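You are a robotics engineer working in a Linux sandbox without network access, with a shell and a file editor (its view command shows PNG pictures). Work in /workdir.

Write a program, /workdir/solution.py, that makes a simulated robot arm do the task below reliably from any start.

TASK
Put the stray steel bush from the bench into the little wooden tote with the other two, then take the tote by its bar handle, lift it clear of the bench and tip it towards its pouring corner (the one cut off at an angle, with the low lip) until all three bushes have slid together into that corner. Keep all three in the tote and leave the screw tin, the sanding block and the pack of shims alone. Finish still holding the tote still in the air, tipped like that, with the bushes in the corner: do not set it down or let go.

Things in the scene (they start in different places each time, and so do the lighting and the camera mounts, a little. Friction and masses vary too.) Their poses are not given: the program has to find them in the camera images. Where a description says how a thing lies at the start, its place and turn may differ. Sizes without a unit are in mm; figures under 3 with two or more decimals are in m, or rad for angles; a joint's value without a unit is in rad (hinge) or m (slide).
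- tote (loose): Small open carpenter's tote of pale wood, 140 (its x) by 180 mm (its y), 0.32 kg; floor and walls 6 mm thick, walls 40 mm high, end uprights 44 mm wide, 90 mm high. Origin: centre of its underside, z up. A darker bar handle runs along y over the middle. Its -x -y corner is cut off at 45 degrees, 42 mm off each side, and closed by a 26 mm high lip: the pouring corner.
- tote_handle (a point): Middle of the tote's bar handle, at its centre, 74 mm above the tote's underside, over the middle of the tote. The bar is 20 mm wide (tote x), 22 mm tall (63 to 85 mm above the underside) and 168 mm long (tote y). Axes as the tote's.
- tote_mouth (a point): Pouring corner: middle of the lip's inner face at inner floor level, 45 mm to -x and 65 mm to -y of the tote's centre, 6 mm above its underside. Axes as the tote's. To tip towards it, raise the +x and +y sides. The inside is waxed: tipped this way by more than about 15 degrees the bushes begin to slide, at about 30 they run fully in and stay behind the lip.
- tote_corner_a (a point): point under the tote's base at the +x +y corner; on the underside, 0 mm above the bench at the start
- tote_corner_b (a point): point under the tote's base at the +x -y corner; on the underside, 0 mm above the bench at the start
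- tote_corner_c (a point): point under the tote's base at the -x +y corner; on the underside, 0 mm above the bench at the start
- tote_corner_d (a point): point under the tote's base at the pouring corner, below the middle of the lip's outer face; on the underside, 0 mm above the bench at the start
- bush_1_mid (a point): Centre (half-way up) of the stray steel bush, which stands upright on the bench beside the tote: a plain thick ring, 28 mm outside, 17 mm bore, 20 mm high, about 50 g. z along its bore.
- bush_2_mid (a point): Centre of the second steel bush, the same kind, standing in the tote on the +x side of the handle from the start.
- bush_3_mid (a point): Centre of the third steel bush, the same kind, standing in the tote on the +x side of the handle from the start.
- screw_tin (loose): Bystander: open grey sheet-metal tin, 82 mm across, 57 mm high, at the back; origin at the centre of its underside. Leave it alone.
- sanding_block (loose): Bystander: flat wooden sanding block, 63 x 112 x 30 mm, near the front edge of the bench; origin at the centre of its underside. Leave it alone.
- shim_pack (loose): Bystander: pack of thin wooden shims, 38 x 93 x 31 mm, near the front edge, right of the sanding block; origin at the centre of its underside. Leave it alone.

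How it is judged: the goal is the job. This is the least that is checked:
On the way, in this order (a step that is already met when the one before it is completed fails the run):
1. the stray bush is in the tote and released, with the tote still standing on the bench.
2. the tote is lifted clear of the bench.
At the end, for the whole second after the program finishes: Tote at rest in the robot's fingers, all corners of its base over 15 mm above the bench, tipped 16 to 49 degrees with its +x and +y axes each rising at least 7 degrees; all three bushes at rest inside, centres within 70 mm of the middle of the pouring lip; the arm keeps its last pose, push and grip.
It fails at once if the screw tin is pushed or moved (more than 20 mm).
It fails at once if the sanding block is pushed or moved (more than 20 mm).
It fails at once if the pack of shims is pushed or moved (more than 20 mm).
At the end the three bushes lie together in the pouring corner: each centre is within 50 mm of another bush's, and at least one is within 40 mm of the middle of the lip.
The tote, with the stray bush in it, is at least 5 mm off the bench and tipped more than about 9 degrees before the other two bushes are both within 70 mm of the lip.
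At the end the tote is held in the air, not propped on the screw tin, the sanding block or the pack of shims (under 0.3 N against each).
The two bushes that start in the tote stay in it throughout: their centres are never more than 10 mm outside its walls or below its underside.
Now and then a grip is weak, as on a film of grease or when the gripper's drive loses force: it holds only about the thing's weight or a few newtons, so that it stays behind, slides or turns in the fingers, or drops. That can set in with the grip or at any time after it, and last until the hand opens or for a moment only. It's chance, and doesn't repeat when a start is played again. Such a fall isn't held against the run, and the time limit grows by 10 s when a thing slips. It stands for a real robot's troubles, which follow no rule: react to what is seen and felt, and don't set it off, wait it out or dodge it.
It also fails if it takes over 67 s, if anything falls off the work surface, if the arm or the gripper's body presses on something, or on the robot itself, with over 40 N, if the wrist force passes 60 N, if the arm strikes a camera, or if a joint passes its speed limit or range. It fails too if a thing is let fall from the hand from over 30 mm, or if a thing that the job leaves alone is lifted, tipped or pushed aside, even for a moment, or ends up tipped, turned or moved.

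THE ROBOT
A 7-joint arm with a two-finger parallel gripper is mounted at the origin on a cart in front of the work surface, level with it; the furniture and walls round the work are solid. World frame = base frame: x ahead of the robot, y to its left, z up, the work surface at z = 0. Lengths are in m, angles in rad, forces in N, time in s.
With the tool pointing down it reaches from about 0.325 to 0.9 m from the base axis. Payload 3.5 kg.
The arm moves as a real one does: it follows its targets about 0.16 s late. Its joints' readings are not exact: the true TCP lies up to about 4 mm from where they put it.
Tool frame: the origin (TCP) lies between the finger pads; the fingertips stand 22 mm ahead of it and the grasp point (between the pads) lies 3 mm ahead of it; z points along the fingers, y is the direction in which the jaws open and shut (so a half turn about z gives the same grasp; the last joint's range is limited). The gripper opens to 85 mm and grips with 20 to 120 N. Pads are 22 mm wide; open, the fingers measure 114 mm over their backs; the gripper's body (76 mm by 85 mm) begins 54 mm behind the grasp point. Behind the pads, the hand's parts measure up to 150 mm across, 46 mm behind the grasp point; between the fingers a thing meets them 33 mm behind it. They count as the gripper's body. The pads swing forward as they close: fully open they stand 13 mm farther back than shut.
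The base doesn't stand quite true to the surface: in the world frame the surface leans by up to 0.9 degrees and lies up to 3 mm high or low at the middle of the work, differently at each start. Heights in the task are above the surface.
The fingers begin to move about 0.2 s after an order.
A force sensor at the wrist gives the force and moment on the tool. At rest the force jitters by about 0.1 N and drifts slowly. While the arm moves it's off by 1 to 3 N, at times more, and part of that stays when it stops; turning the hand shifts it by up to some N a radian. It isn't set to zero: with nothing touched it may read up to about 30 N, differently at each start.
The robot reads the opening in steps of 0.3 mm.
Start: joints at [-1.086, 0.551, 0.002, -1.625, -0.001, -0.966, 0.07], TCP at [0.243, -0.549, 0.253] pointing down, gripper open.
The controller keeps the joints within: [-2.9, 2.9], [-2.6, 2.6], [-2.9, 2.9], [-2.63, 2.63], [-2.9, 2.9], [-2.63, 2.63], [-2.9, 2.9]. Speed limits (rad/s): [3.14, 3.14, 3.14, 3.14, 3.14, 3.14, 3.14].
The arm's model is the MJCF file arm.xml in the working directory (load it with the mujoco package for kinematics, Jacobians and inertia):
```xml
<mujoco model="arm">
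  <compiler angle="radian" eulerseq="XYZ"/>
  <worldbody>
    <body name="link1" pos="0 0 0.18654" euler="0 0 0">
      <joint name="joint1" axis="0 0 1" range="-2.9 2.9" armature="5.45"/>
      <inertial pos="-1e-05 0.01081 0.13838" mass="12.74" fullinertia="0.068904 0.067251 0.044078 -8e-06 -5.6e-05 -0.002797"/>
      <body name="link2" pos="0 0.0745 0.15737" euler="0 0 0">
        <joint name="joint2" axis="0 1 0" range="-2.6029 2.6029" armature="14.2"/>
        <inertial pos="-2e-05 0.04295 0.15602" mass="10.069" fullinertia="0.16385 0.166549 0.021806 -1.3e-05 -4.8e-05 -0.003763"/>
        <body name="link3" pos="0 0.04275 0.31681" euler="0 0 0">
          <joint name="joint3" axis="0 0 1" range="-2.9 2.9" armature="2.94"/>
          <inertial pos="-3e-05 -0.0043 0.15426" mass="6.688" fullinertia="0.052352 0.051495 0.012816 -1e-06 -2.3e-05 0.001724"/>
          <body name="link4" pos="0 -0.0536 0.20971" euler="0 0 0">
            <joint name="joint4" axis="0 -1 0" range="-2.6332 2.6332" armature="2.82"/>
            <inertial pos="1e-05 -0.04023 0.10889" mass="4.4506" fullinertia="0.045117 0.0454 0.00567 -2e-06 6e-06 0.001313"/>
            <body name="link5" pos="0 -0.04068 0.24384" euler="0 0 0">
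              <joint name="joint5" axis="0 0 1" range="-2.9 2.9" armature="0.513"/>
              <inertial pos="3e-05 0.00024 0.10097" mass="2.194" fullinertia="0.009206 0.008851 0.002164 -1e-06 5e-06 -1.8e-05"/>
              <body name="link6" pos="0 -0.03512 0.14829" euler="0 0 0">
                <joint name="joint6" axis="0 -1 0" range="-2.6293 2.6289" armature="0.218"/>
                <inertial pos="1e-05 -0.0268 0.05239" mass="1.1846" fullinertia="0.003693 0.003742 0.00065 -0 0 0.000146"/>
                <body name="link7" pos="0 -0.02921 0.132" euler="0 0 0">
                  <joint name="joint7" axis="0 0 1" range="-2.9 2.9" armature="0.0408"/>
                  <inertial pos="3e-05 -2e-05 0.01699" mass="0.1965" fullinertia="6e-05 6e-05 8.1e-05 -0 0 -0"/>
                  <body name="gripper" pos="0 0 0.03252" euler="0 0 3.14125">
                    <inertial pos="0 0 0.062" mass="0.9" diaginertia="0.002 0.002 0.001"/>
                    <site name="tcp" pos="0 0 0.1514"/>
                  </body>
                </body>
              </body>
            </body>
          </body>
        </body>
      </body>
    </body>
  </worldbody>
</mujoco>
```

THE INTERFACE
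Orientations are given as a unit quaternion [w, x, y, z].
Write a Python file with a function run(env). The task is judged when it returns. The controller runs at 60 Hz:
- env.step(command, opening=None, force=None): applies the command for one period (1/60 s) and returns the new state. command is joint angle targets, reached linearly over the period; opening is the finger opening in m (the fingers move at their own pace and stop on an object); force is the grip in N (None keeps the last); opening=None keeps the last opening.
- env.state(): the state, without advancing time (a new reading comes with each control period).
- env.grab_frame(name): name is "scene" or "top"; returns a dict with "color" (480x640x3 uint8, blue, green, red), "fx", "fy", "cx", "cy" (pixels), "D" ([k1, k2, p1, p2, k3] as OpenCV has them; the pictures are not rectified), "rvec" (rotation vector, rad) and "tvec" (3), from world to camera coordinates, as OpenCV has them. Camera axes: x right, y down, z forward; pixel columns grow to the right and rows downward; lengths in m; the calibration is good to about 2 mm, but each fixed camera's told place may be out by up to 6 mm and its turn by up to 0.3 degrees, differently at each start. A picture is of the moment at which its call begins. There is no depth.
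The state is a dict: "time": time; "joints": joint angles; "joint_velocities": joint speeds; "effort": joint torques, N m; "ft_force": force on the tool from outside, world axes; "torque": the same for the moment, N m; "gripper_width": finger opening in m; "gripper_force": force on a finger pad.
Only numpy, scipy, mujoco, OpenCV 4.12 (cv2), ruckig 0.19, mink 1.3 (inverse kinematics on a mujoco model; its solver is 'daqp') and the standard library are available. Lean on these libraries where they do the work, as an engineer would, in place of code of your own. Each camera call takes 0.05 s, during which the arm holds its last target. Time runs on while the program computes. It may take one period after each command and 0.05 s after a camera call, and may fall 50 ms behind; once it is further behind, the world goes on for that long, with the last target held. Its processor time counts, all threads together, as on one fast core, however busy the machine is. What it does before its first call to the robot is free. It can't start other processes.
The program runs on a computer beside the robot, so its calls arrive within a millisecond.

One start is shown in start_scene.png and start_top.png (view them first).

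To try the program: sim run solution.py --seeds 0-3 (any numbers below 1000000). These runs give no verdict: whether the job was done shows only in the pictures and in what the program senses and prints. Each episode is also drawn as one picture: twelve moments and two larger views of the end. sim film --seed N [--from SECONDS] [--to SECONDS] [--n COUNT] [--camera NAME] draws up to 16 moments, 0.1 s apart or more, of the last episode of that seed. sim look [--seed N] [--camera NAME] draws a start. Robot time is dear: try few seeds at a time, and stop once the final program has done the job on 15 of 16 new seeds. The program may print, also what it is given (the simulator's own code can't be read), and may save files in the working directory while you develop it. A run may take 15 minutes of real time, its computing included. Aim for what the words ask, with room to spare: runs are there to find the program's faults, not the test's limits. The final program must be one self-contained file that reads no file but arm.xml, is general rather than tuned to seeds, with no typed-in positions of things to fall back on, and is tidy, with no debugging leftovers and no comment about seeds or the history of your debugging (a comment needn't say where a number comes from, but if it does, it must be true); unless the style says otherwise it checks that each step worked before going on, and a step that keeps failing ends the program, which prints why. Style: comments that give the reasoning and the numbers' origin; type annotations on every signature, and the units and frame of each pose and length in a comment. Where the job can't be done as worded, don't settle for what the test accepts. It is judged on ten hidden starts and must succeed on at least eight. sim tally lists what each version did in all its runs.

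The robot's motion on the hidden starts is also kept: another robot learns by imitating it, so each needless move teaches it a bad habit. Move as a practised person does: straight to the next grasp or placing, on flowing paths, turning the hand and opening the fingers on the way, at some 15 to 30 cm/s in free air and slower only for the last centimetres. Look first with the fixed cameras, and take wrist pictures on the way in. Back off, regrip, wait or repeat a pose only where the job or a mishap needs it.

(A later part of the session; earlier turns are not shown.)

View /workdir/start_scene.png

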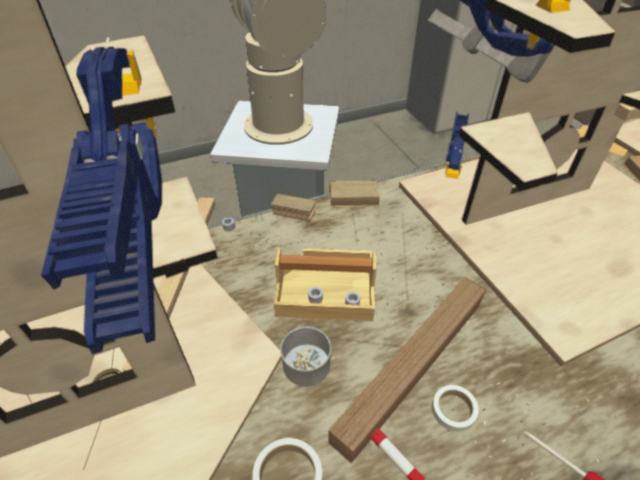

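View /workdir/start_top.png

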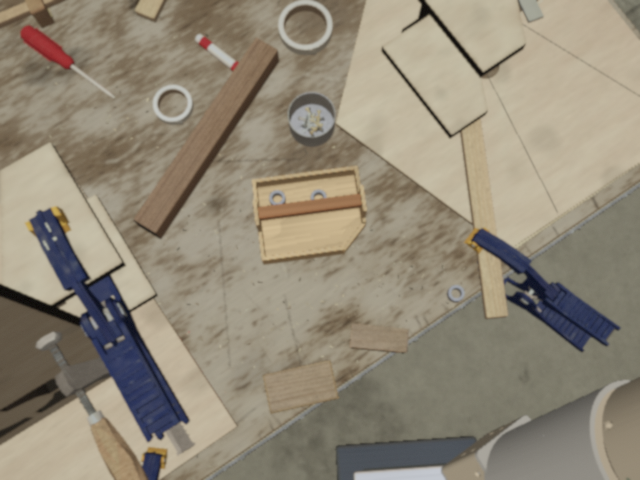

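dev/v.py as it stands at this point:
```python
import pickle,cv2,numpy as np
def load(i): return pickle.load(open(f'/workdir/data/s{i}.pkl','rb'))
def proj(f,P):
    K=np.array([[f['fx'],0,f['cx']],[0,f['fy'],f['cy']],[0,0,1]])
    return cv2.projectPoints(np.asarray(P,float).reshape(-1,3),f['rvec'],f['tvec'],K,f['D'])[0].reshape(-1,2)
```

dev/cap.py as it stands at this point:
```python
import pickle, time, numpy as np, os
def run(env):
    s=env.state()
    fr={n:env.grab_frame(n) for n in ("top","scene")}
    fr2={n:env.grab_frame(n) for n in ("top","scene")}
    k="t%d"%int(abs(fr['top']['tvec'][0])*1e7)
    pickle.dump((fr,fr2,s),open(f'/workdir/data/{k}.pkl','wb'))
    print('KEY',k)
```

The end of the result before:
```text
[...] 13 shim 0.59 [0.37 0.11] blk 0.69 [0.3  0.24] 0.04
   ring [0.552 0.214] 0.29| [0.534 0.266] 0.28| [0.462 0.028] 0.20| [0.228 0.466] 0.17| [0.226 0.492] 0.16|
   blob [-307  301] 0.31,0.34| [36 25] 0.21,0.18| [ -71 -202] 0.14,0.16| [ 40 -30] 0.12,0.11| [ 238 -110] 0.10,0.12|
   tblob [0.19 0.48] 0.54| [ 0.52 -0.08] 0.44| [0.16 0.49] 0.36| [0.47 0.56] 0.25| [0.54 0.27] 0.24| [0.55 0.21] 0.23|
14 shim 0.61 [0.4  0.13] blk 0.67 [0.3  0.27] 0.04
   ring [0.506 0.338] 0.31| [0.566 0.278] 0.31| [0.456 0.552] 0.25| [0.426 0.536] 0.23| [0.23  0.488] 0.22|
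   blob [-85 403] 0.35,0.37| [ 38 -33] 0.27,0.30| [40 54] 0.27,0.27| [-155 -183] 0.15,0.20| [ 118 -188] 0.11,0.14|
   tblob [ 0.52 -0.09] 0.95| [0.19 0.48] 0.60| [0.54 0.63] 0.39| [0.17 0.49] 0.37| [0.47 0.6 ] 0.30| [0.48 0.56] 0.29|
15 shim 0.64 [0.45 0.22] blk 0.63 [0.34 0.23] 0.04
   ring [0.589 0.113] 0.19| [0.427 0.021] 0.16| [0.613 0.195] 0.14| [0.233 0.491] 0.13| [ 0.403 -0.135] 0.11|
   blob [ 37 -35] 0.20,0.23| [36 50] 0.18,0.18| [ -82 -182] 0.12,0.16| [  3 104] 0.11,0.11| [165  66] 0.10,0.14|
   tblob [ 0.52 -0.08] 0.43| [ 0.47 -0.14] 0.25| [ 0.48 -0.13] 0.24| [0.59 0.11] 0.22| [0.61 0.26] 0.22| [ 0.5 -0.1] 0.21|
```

```bash
cd /workdir; cat > dev/p2.py <<'E'

# ------------------------------------------------------------------------------------------
# Motion. A hand pose is (x, y, z, tilt_x, tilt_y, yaw): the TCP's position (m), then a turn
# about a level axis (rotation vector, rad) applied to the downward-pointing hand whose tool
# x axis has the heading yaw (rad). The jaws move across that heading.
# ------------------------------------------------------------------------------------------
PERIOD = 1 / 60
CRUISE, ACCELERATION, JERK = 0.28, 0.7, 5.0
TURN_RADIUS = 0.17
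TOOL_DOWN = np.diag([1.0, -1.0, -1.0, 1.0])


def hand_transform(pose: Array) -> Array:
    return transform(pose[:3], (pose[3], pose[4], 0)) @ transform((0, 0, 0), (0, 0, pose[5]))


def shifted(pose: Array, offset) -> Array:
    return pose + np.r_[offset, 0, 0, 0]


class Robot:
    def __init__(self, env: Any) -> None:
        self.env = env
        model = mujoco.MjModel.from_xml_path("arm.xml")
        self.planned, self.measured = mink.Configuration(model), mink.Configuration(model)
        self.tool_task = mink.FrameTask("tcp", "site", position_cost=1.0, orientation_cost=0.3)
        self.posture_task = mink.PostureTask(model, cost=[0, 0, 0.003, 0, 0, 0, 0])
        self.posture_task.set_target(np.zeros(7))
        self.limits = [mink.ConfigurationLimit(model), mink.VelocityLimit(model, {f"joint{i}": 2.5 for i in range(1, 8)})]
        self.state = env.state()
        self.planned.update(self.state["joints"])
        hand = self.hand()
        tilt = np.cross((0, 0, 1), hand[:3, 2])
        self.pose = np.r_[hand[:3, 3], tilt[:2], yaw_of(hand)]

    def hand(self) -> Array:
        self.measured.update(self.state["joints"])
        return self.measured.get_transform_frame_to_world("tcp", "site").as_matrix() @ TOOL_DOWN

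    def step(self, pose, opening=None, force=None) -> None:
        self.pose = pose
        self.tool_task.set_target(mink.SE3.from_matrix(hand_transform(pose) @ TOOL_DOWN))
        velocity = mink.solve_ik(self.planned, [self.tool_task, self.posture_task], PERIOD, "daqp", damping=1e-6, limits=self.limits)
        self.planned.integrate_inplace(velocity, PERIOD)
        self.state = self.env.step(self.planned.q, opening=opening, force=force)

    def hold(self, seconds, opening=None, force=None):
        for _ in range(round(seconds / PERIOD)):
            self.step(self.pose, opening, force)

    def move(self, corners, speed=CRUISE, slow=(0.0, 0.0), opening=None, stop=None):
        corners = np.array([self.pose, *corners])
        degree = min(2, len(corners) - 1)
        knots = np.r_[[0] * degree, np.linspace(0, 1, len(corners) - degree + 1), [1] * degree]
        path = BSpline(knots, corners, degree)(np.linspace(0, 1, 400))
        steps = np.diff(path, axis=0) * (1, 1, 1, TURN_RADIUS, TURN_RADIUS, TURN_RADIUS)
        arc = np.r_[0, np.cumsum(np.linalg.norm(steps, axis=1))]
        otg, inp, out = ruckig.Ruckig(1, PERIOD), ruckig.InputParameter(1), ruckig.OutputParameter(1)
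        inp.max_acceleration, inp.max_jerk = [ACCELERATION], [JERK]
        legs = [(arc[-1] - slow[0], slow[1], speed)] + ([(arc[-1], 0.0, slow[1])] if slow[0] else [])
        for end, v_end, v_max in legs:
            inp.target_position, inp.target_velocity, inp.max_velocity = [end], [v_end], [v_max]
            res = ruckig.Result.Working
            while res == ruckig.Result.Working:
                res = otg.update(inp, out)
                out.pass_to_input(inp)
                self.step(np.array([np.interp(out.new_position[0], arc, c) for c in path.T]), opening)
                if stop and stop():
                    return False
        return True
E
cat > dev/x1_main.py <<'E'

import pickle
class Log:
    def __init__(s,env): s.env=env;s.rows=[];s.frames=[];s.marks=[]
    def state(s): return s.env.state()
    def step(s,q,opening=None,force=None):
        st=s.env.step(q,opening=opening,force=force);s.rows.append((np.array(q),st));return st
    def grab_frame(s,n):
        st=s.env.state();f=s.env.grab_frame(n);s.frames.append((n,st,f));return f
def run(env):
    env=Log(env)
    try: go(env)
    finally:
        k="r%d"%int(abs(env.frames[0][2]['tvec'][0])*1e7)
        pickle.dump((env.rows,env.frames,env.marks),open(f'/workdir/data/{k}.pkl','wb'));print('KEY',k)
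def go(env):
    r=Robot(env)
    def mark(n,pic=True):
        env.marks.append((n,r.state['time'],r.pose.copy(),len(env.frames)))
        print(n,'t %.2f'%r.state['time'],'err',((r.hand()[:3,3]-r.pose[:3])*1e3).round(1),'w %.1f'%(r.state['gripper_width']*1e3),'gf %.1f'%r.state['gripper_force'],r.state['ft_force'].round(1),r.state['joints'].round(2))
        if pic: env.grab_frame('scene');env.grab_frame('top')
    top,sc=View(env.grab_frame('top')),View(env.grab_frame('scene'))
    b,w=find_tote(top,sc)
    (A,fa),(B,fb)=w[0]
    T=A.copy();T[:2,3]+=(B-A)[:2,3]*(.3,.55)
    top.matrix=top.matrix@transform((A-T)[:3,3]);sc.matrix=sc.matrix@transform((B-T)[:3,3])
    plan=Plan(T[:2,3]-.33,T[:2,3]+.33,.002)
    a,bt,bs=bush_scores(top,sc,plan)
    loc=apply(np.linalg.inv(T),at_height(plan.xy,0))
    clamp=cv2.dilate(plan.rectify(top,top.blueness,.02),np.ones((25,25)))>np.median(top.blueness)+.6
    a=a*plan.reachable*~clamp*((abs(loc[...,0])>.07)|(abs(loc[...,1])>.09))*(bs>.06)
    bush=plan.xy.reshape(-1,2)[a.argmax()];print('bush',bush,a.max(),'tote',T[:2,3],np.degrees(yaw_of(T)),'d',(B-A)[:2,3],'start',r.pose)
    ty=yaw_of(T);lean=np.radians(10)
    yaw=ty+np.pi*np.round((r.pose[5]+.7-ty)/np.pi)
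    tilt=-lean*T[:2,1]
    def at(p):
        P=np.r_[p,tilt,yaw];return shifted(P,hand_transform(P)[:3,2]*0.015)
    g=at(np.r_[bush,.015]);ax=hand_transform(g)[:3,2]
    mid=shifted(g,ax*.2);mid[2]=r.pose[2]
    r.move([mid,shifted(g,ax*.06),g],opening=.056)
    r.hold(.3);mark('pre')
    r.hold(.7,0,40);mark('closed')
    p=at(apply(T,np.array([-.035,0,.015+.006+.002])))
    H=.125
    r.move([shifted(g,(0,0,H)),shifted(p,ax*(H-.008)),shifted(p,ax*.06),p],slow=(.015,.04))
    r.hold(.3);mark('place')
    f0=r.state['ft_force'][2]
    r.move([shifted(p,(0,0,-.01))],speed=.01,stop=lambda:r.state['ft_force'][2]-f0>4)
    r.hold(.3);mark('touch',False);print('touch dz',r.hand()[2,3]-p[2])
    r.hold(.5,.044);mark('open')
    hy=yaw+np.pi/2*(1 if r.state['joints'][6]>0 else -1)
    h=np.r_[apply(T,np.array([0,0,.075])),0,0,hy]
    up=shifted(p,ax*.115)
    r.move([shifted(p,ax*.06),up,shifted(h,(0,0,.06)),h],opening=.05)
    r.hold(.3);mark('handle')
    r.hold(.7,0,100);mark('gripped')
    axis=T[:3,:3]@np.array([1,-1,0])/2**.5
    def tipped(a,lift):
        R=Rotation.from_rotvec(axis*a)
        low=(R.apply(OUTER@T[:3,:2].T))[:,2].min()
        return np.r_[T[:3,3]+(0,0,lift-low)+R.apply([0,0,.075]),axis[:2]*a,hy]
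    r.move([tipped(0,.05),tipped(np.radians(35),.055)],speed=.15)
    r.hold(.3);mark('tipped')
    r.hold(.7);mark('end')
E
cat dev/p1.py dev/p2.py dev/x1_main.py > dev/x1.py
cat > dev/go.sh <<'E'
#!/bin/bash
# usage: go.sh prog seeds
cd /workdir; sim run $1 --seeds $2 | tee dev/log
python - <<'P'
import re,os
t=open('/workdir/dev/log').read()
for blk in re.split(r'(?m)^(?=seed \d+:)',t):
    m=re.search(r'seed (\d+):.*?KEY (\w+)',blk,re.S)
    if m: os.rename(f'/workdir/data/{m[2]}.pkl',f'/workdir/data/run{m[1]}.pkl')
P
E
chmod +x dev/go.sh; dev/go.sh dev/x1.py 3
```

```text
seed 3: ran (15.96 s, 0.26 s of it while the program computed)
  peaks (forces smoothed over 0.04 s; joint_speed as a share of its limit): {'wrist_N': 22.65, 'joint_speed': 0.85}
  printed:
    bush [0.47831974 0.06783323] 0.22285387 tote [0.54231974 0.23783323] 12.962569095819783 d [0.00520446 0.00429904] start [ 2.44191204e-01 -5.48164538e-01  2.53088602e-01  8.32069323e-04
     -1.71507141e-03 -1.15312702e+00]
    pre t 4.24 err [1.  0.8 1.5] w 56.1 gf 0.0 [7.  0.  0.4] [ 0.23  0.75  0.   -2.22  0.01  0.01 -0.  ]
    closed t 5.04 err [ 0.5 -0.   0.3] w 25.2 gf 40.0 [5.6 0.6 6.1] [ 0.23  0.75 -0.   -2.22  0.01  0.01 -0.  ]
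    place t 7.58 err [ 0.2 -0.9  0.1] w 25.2 gf 39.3 [ 7.  -0.4 -0.6] [ 0.52  0.78 -0.   -2.09 -0.43 -0.12  0.71]
    touch t 8.31 err [1.  0.6 2. ] w 25.2 gf 41.6 [ 1.4 -0.7 22.1] [ 0.52  0.78 -0.   -2.1  -0.48 -0.1   0.76]
    touch dz -0.00092914202560581
    open t 8.81 err [ 0.2 -0.   0.2] w 44.1 gf 0.0 [7.  0.  0.2] [ 0.52  0.78 -0.   -2.1  -0.5  -0.1   0.78]
    handle t 11.19 err [0.2 0.1 1.1] w 50.1 gf 0.0 [ 6.8 -1.5  0.4] [ 0.48  0.78  0.   -1.77 -0.   -0.59 -1.31]
    gripped t 11.99 err [0.8 0.1 0.3] w 18.6 gf 98.7 [ 6.6 -1.8  3.3] [ 0.48  0.78 -0.   -1.76  0.   -0.59 -1.31]
    tipped t 13.76 err [ 0.7 -0.3  1.6] w 18.3 gf 104.0 [ 6.1 -1.7 -4.3] [ 0.1   0.55 -0.   -2.05  1.31 -0.49 -2.88]
    end t 14.56 err [ 0.1 -0.3  0. ] w 18.3 gf 104.1 [ 6.7 -1.5 -4.7] [ 0.1   0.56 -0.   -2.05  1.31 -0.49 -2.88]
    KEY r1996237
seed 3 drawn, picture: /workdir/pics/film_17_3.png
1 run
```

View /workdir/pics/film_17_3.png

```bash
cd /workdir; cat > dev/show.py <<'E'
import sys,pickle; sys.path.insert(0,'dev')
from v import *
rows,frames,marks=pickle.load(open(f'data/run{sys.argv[1]}.pkl','rb'))
ims=[];tops=[]
for n,t,pose,k in marks:
    if n in('touch','tipped'):continue
    f=frames[k][2];p=proj(f,pose[:3])[0].astype(int)
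    ims.append(cv2.resize(f['color'][p[1]-90:p[1]+70,p[0]-60:p[0]+60],None,fx=4,fy=4,interpolation=cv2.INTER_CUBIC))
    if n in('pre','place','gripped','end'):tops.append((cv2.resize(frames[k+1][2]['color'],(480,360)),cv2.resize(f['color'],(480,360))))
ims.append(np.zeros_like(ims[0]))
cv2.imwrite('pics/zoom.png',np.vstack([np.hstack(ims[:4]),np.hstack(ims[4:8]),np.hstack([t[0] for t in tops]),np.hstack([t[1] for t in tops])]))
E
python dev/show.py 3
```

View /workdir/pics/zoom.png

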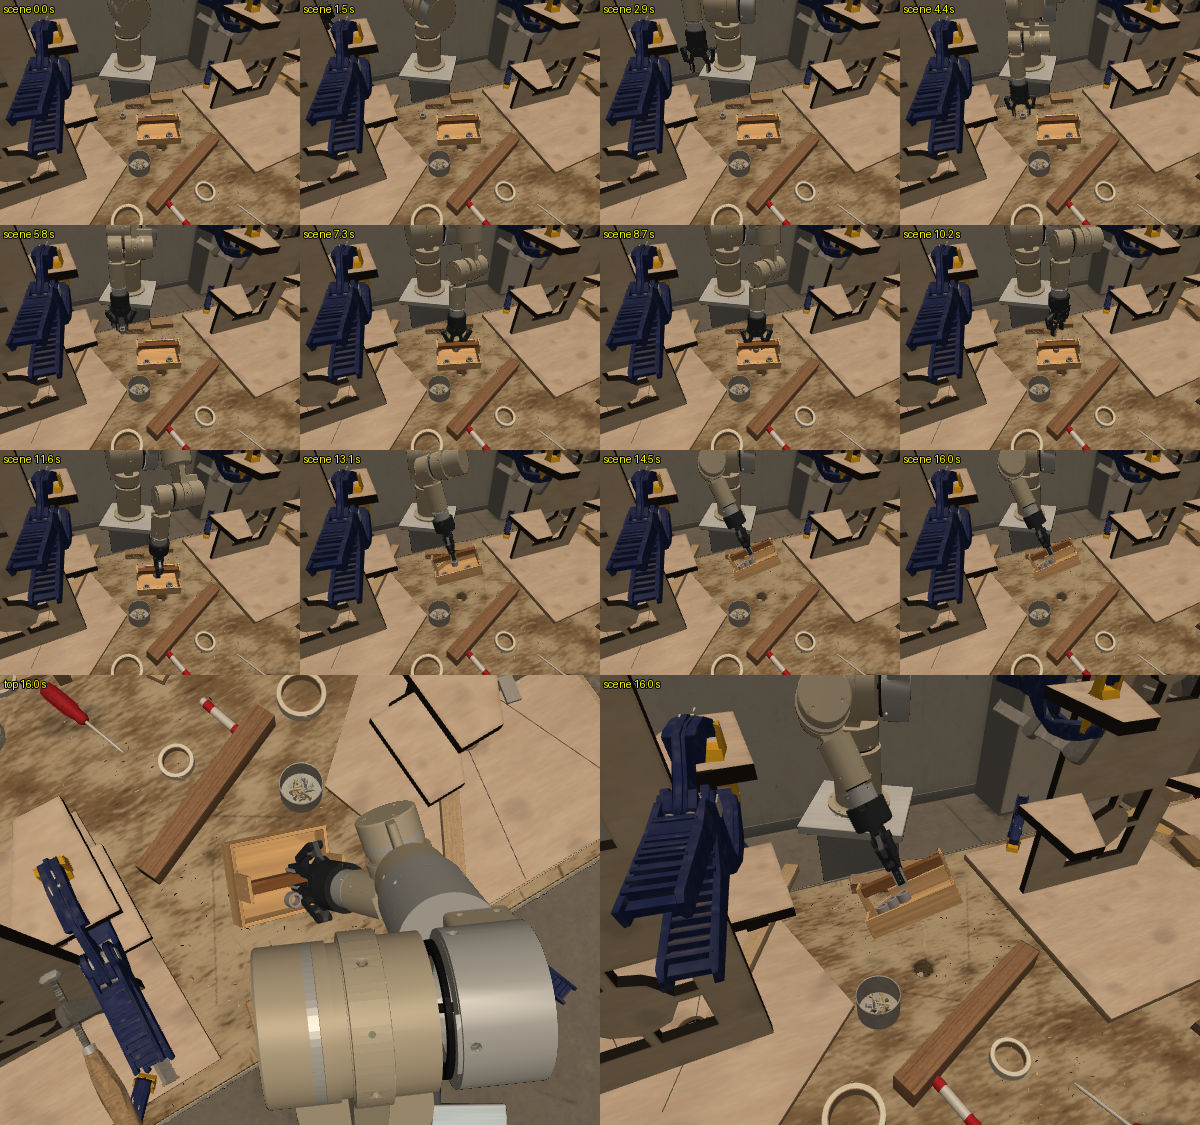

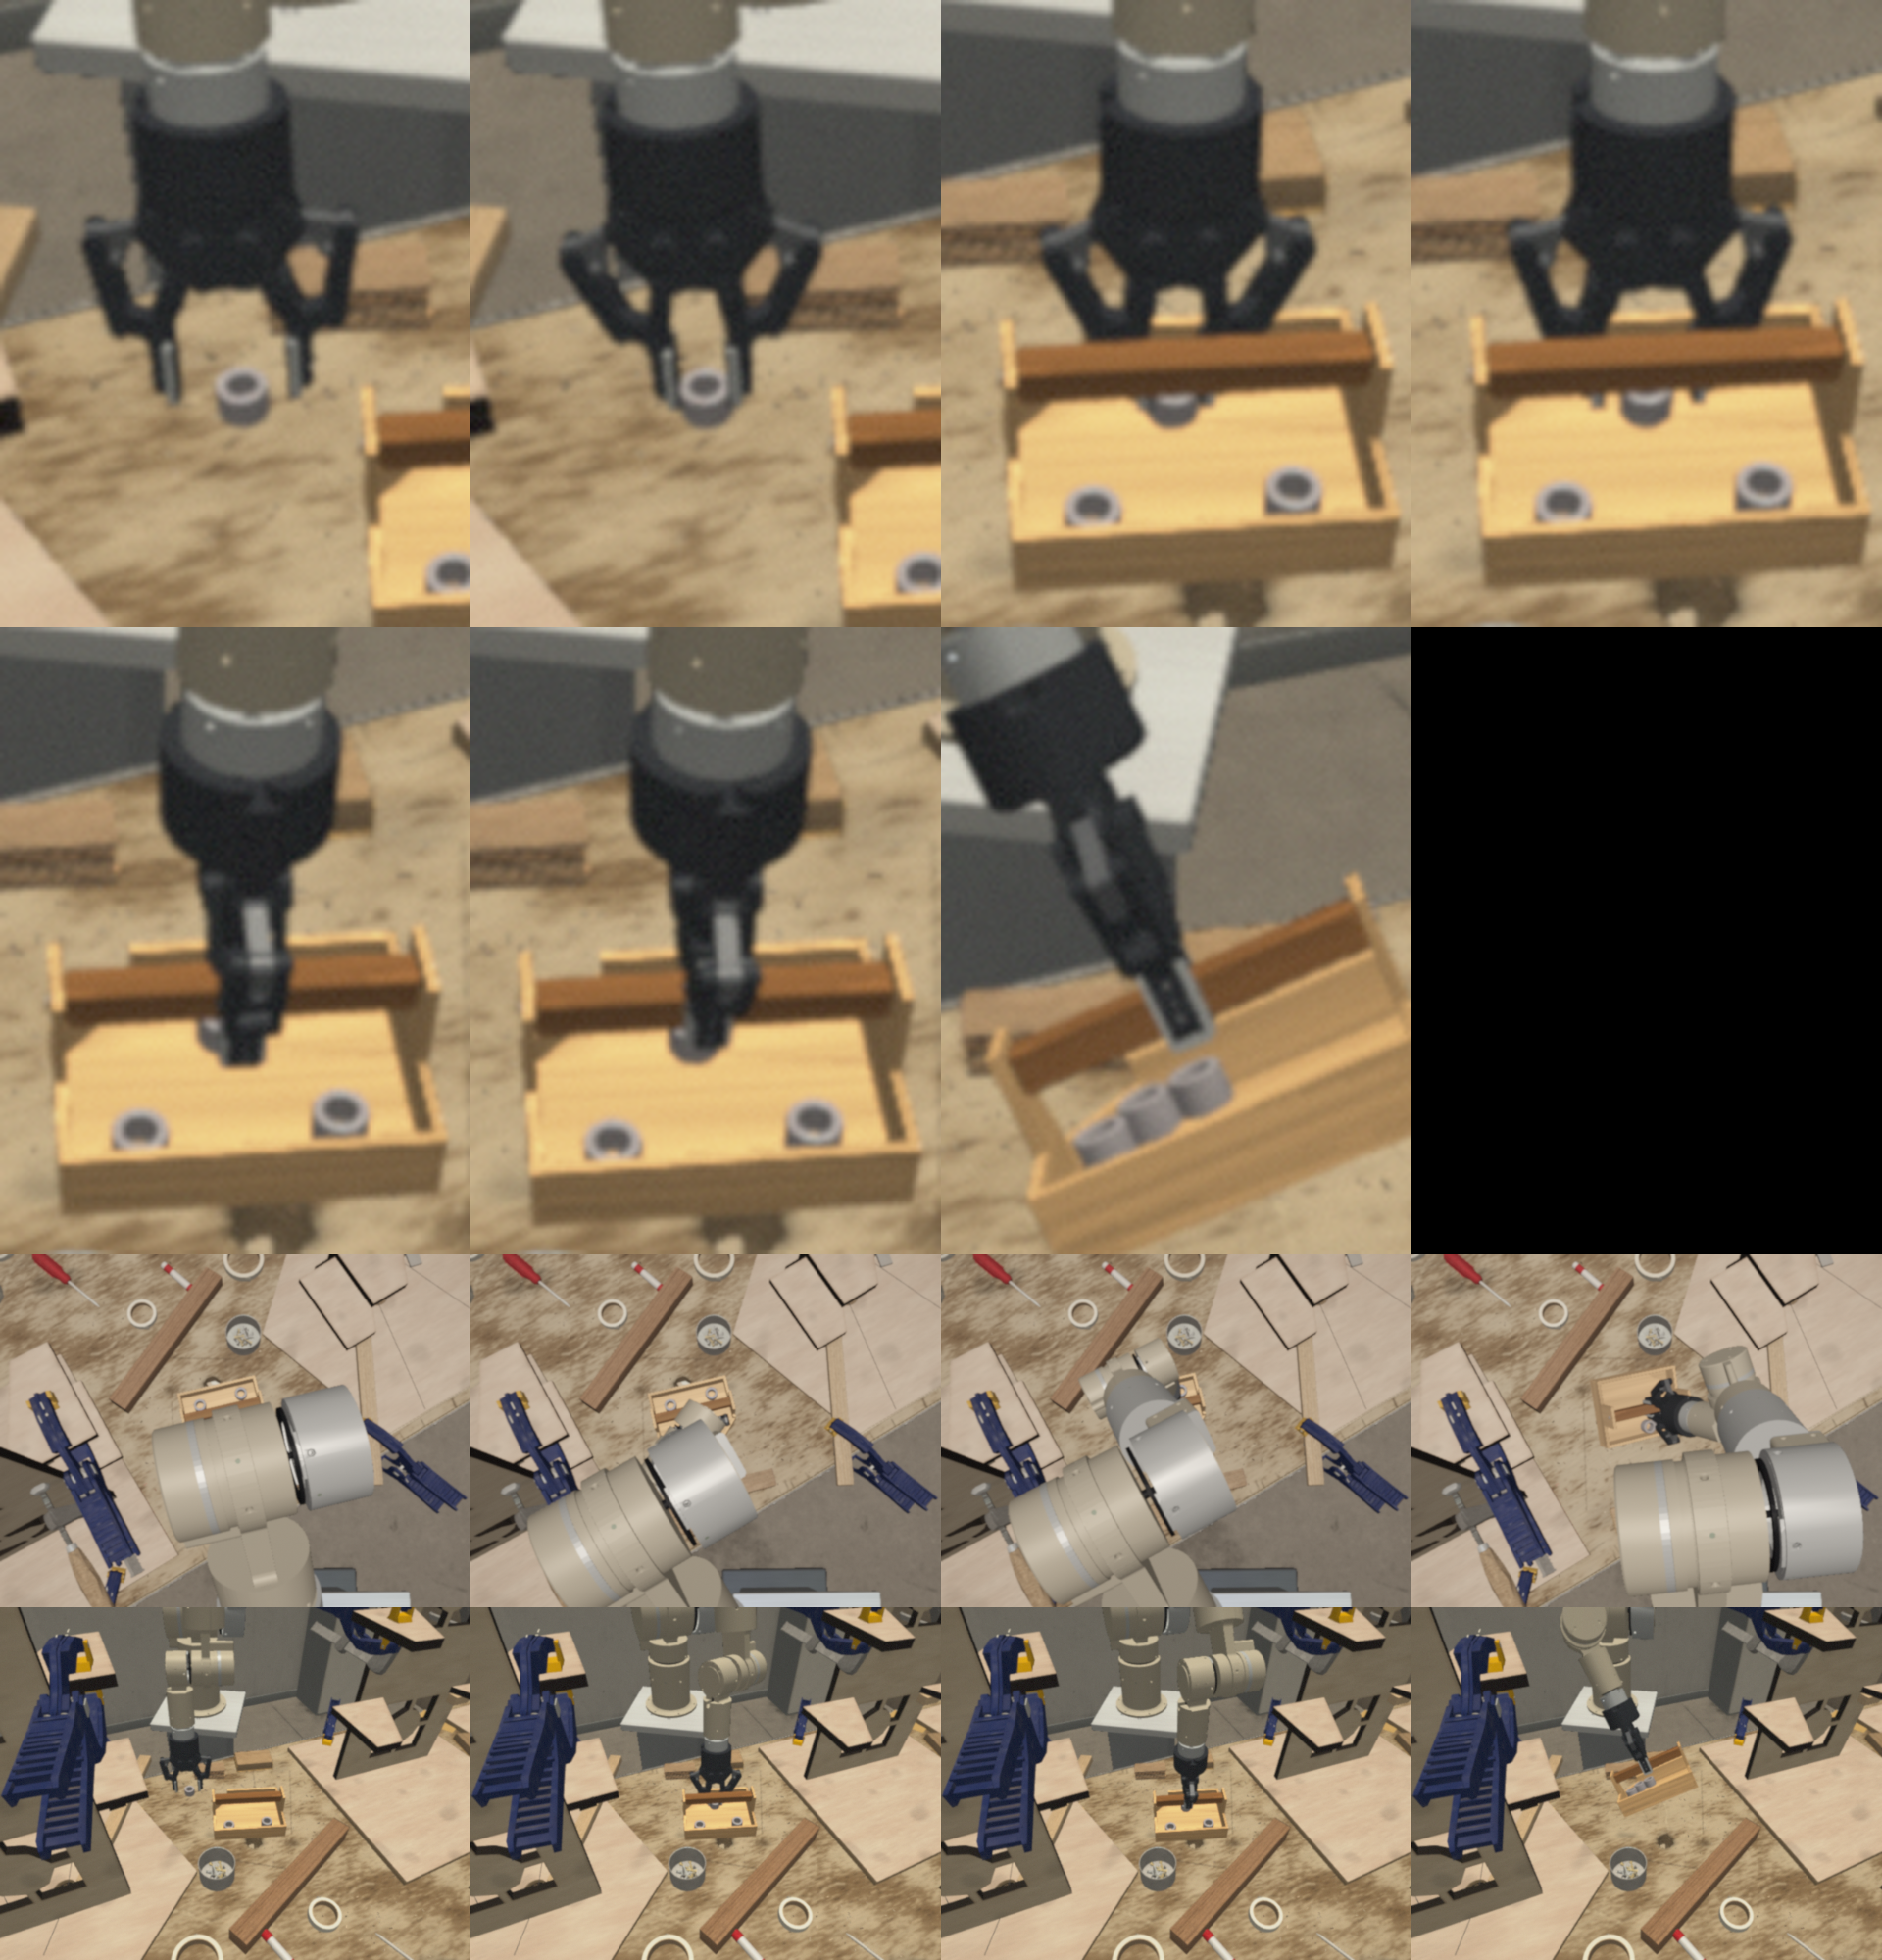

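```bash
cd /workdir; cat > dev/plot.py <<'E'
import sys,pickle,numpy as np,cv2,mujoco
def plot(series,t,path,W=1700,H=220):
    out=[]
    for name,Y in series:
        Y=np.asarray(Y,float).reshape(len(t),-1);im=np.full((H,W,3),255,np.uint8);lo,hi=Y.min(),Y.max()+1e-9
        for s in range(int(t[0]),int(t[-1])+1):
            x=int((s-t[0])/(t[-1]-t[0])*W);cv2.line(im,(x,0),(x,H),(220,220,220));cv2.putText(im,str(s),(x,H-3),0,.4,(0,0,0))
        for j,c in zip(range(Y.shape[1]),[(0,0,255),(0,160,0),(255,0,0),(0,160,200),(200,0,200),(160,160,0),(0,0,0)]):
            cv2.polylines(im,[np.c_[(t-t[0])/(t[-1]-t[0])*W,H-10-(Y[:,j]-lo)/(hi-lo)*(H-20)].astype(np.int32)],False,c,1,cv2.LINE_AA)
        cv2.putText(im,f'{name} [{lo:.3f},{hi:.3f}]',(5,15),0,.55,(0,0,0));cv2.line(im,(0,H-1),(W,H-1),(0,0,0));out.append(im)
    cv2.imwrite(path,np.vstack(out))
m=mujoco.MjModel.from_xml_path('/workdir/arm.xml');d=mujoco.MjData(m)
def fk(q): d.qpos=q;mujoco.mj_kinematics(m,d);return d.site_xpos[0].copy()
if __name__=='__main__':
    rows=pickle.load(open(f'data/run{sys.argv[1]}.pkl','rb'))[0]
    g=lambda k:np.array([r[1][k] for r in rows]);t=g('time');Q=np.array([r[0] for r in rows])
    Pc=np.array([fk(q) for q in Q]);P=np.array([fk(q) for q in g('joints')])
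    sp=lambda P:np.linalg.norm(np.gradient(P,t,axis=0),axis=1)
    for lag in (.12,.14,.16,.18):
        D=np.array([np.interp(t-lag,t,c) for c in Pc.T]).T;print(lag,np.abs(D-P).max(0).round(4))
    D=np.array([np.interp(t-.16,t,c) for c in Pc.T]).T
    plot([('speed',np.c_[sp(Pc),sp(P)]),('z',np.c_[Pc[:,2],P[:,2]]),('err',P-D),('q',g('joints')),('F',g('ft_force')-g('ft_force')[0]),('T',g('torque')-g('torque')[0]),('w',g('gripper_width')),('gf',g('gripper_force'))],t,'pics/plot.png')
E
python dev/plot.py 3; python - <<'E'
import sys; sys.path.insert(0,'dev')
from v import *
fr=load(4)[0]
a=cv2.resize(fr['top']['color'][120:480,0:260],None,fx=3,fy=3,interpolation=cv2.INTER_CUBIC)
b=cv2.resize(fr['scene']['color'][0:270,380:640],None,fx=4,fy=4,interpolation=cv2.INTER_CUBIC)
cv2.imwrite('pics/zoom.png',np.hstack([a,b]))
E
```

View /workdir/pics/plot.png

View /workdir/pics/zoom.png

```text
0.12 [0.0029 0.0102 0.0112]
0.14 [0.0028 0.0051 0.0056]
0.16 [0.003  0.0038 0.0035]
0.18 [0.0044 0.0084 0.0087]
```

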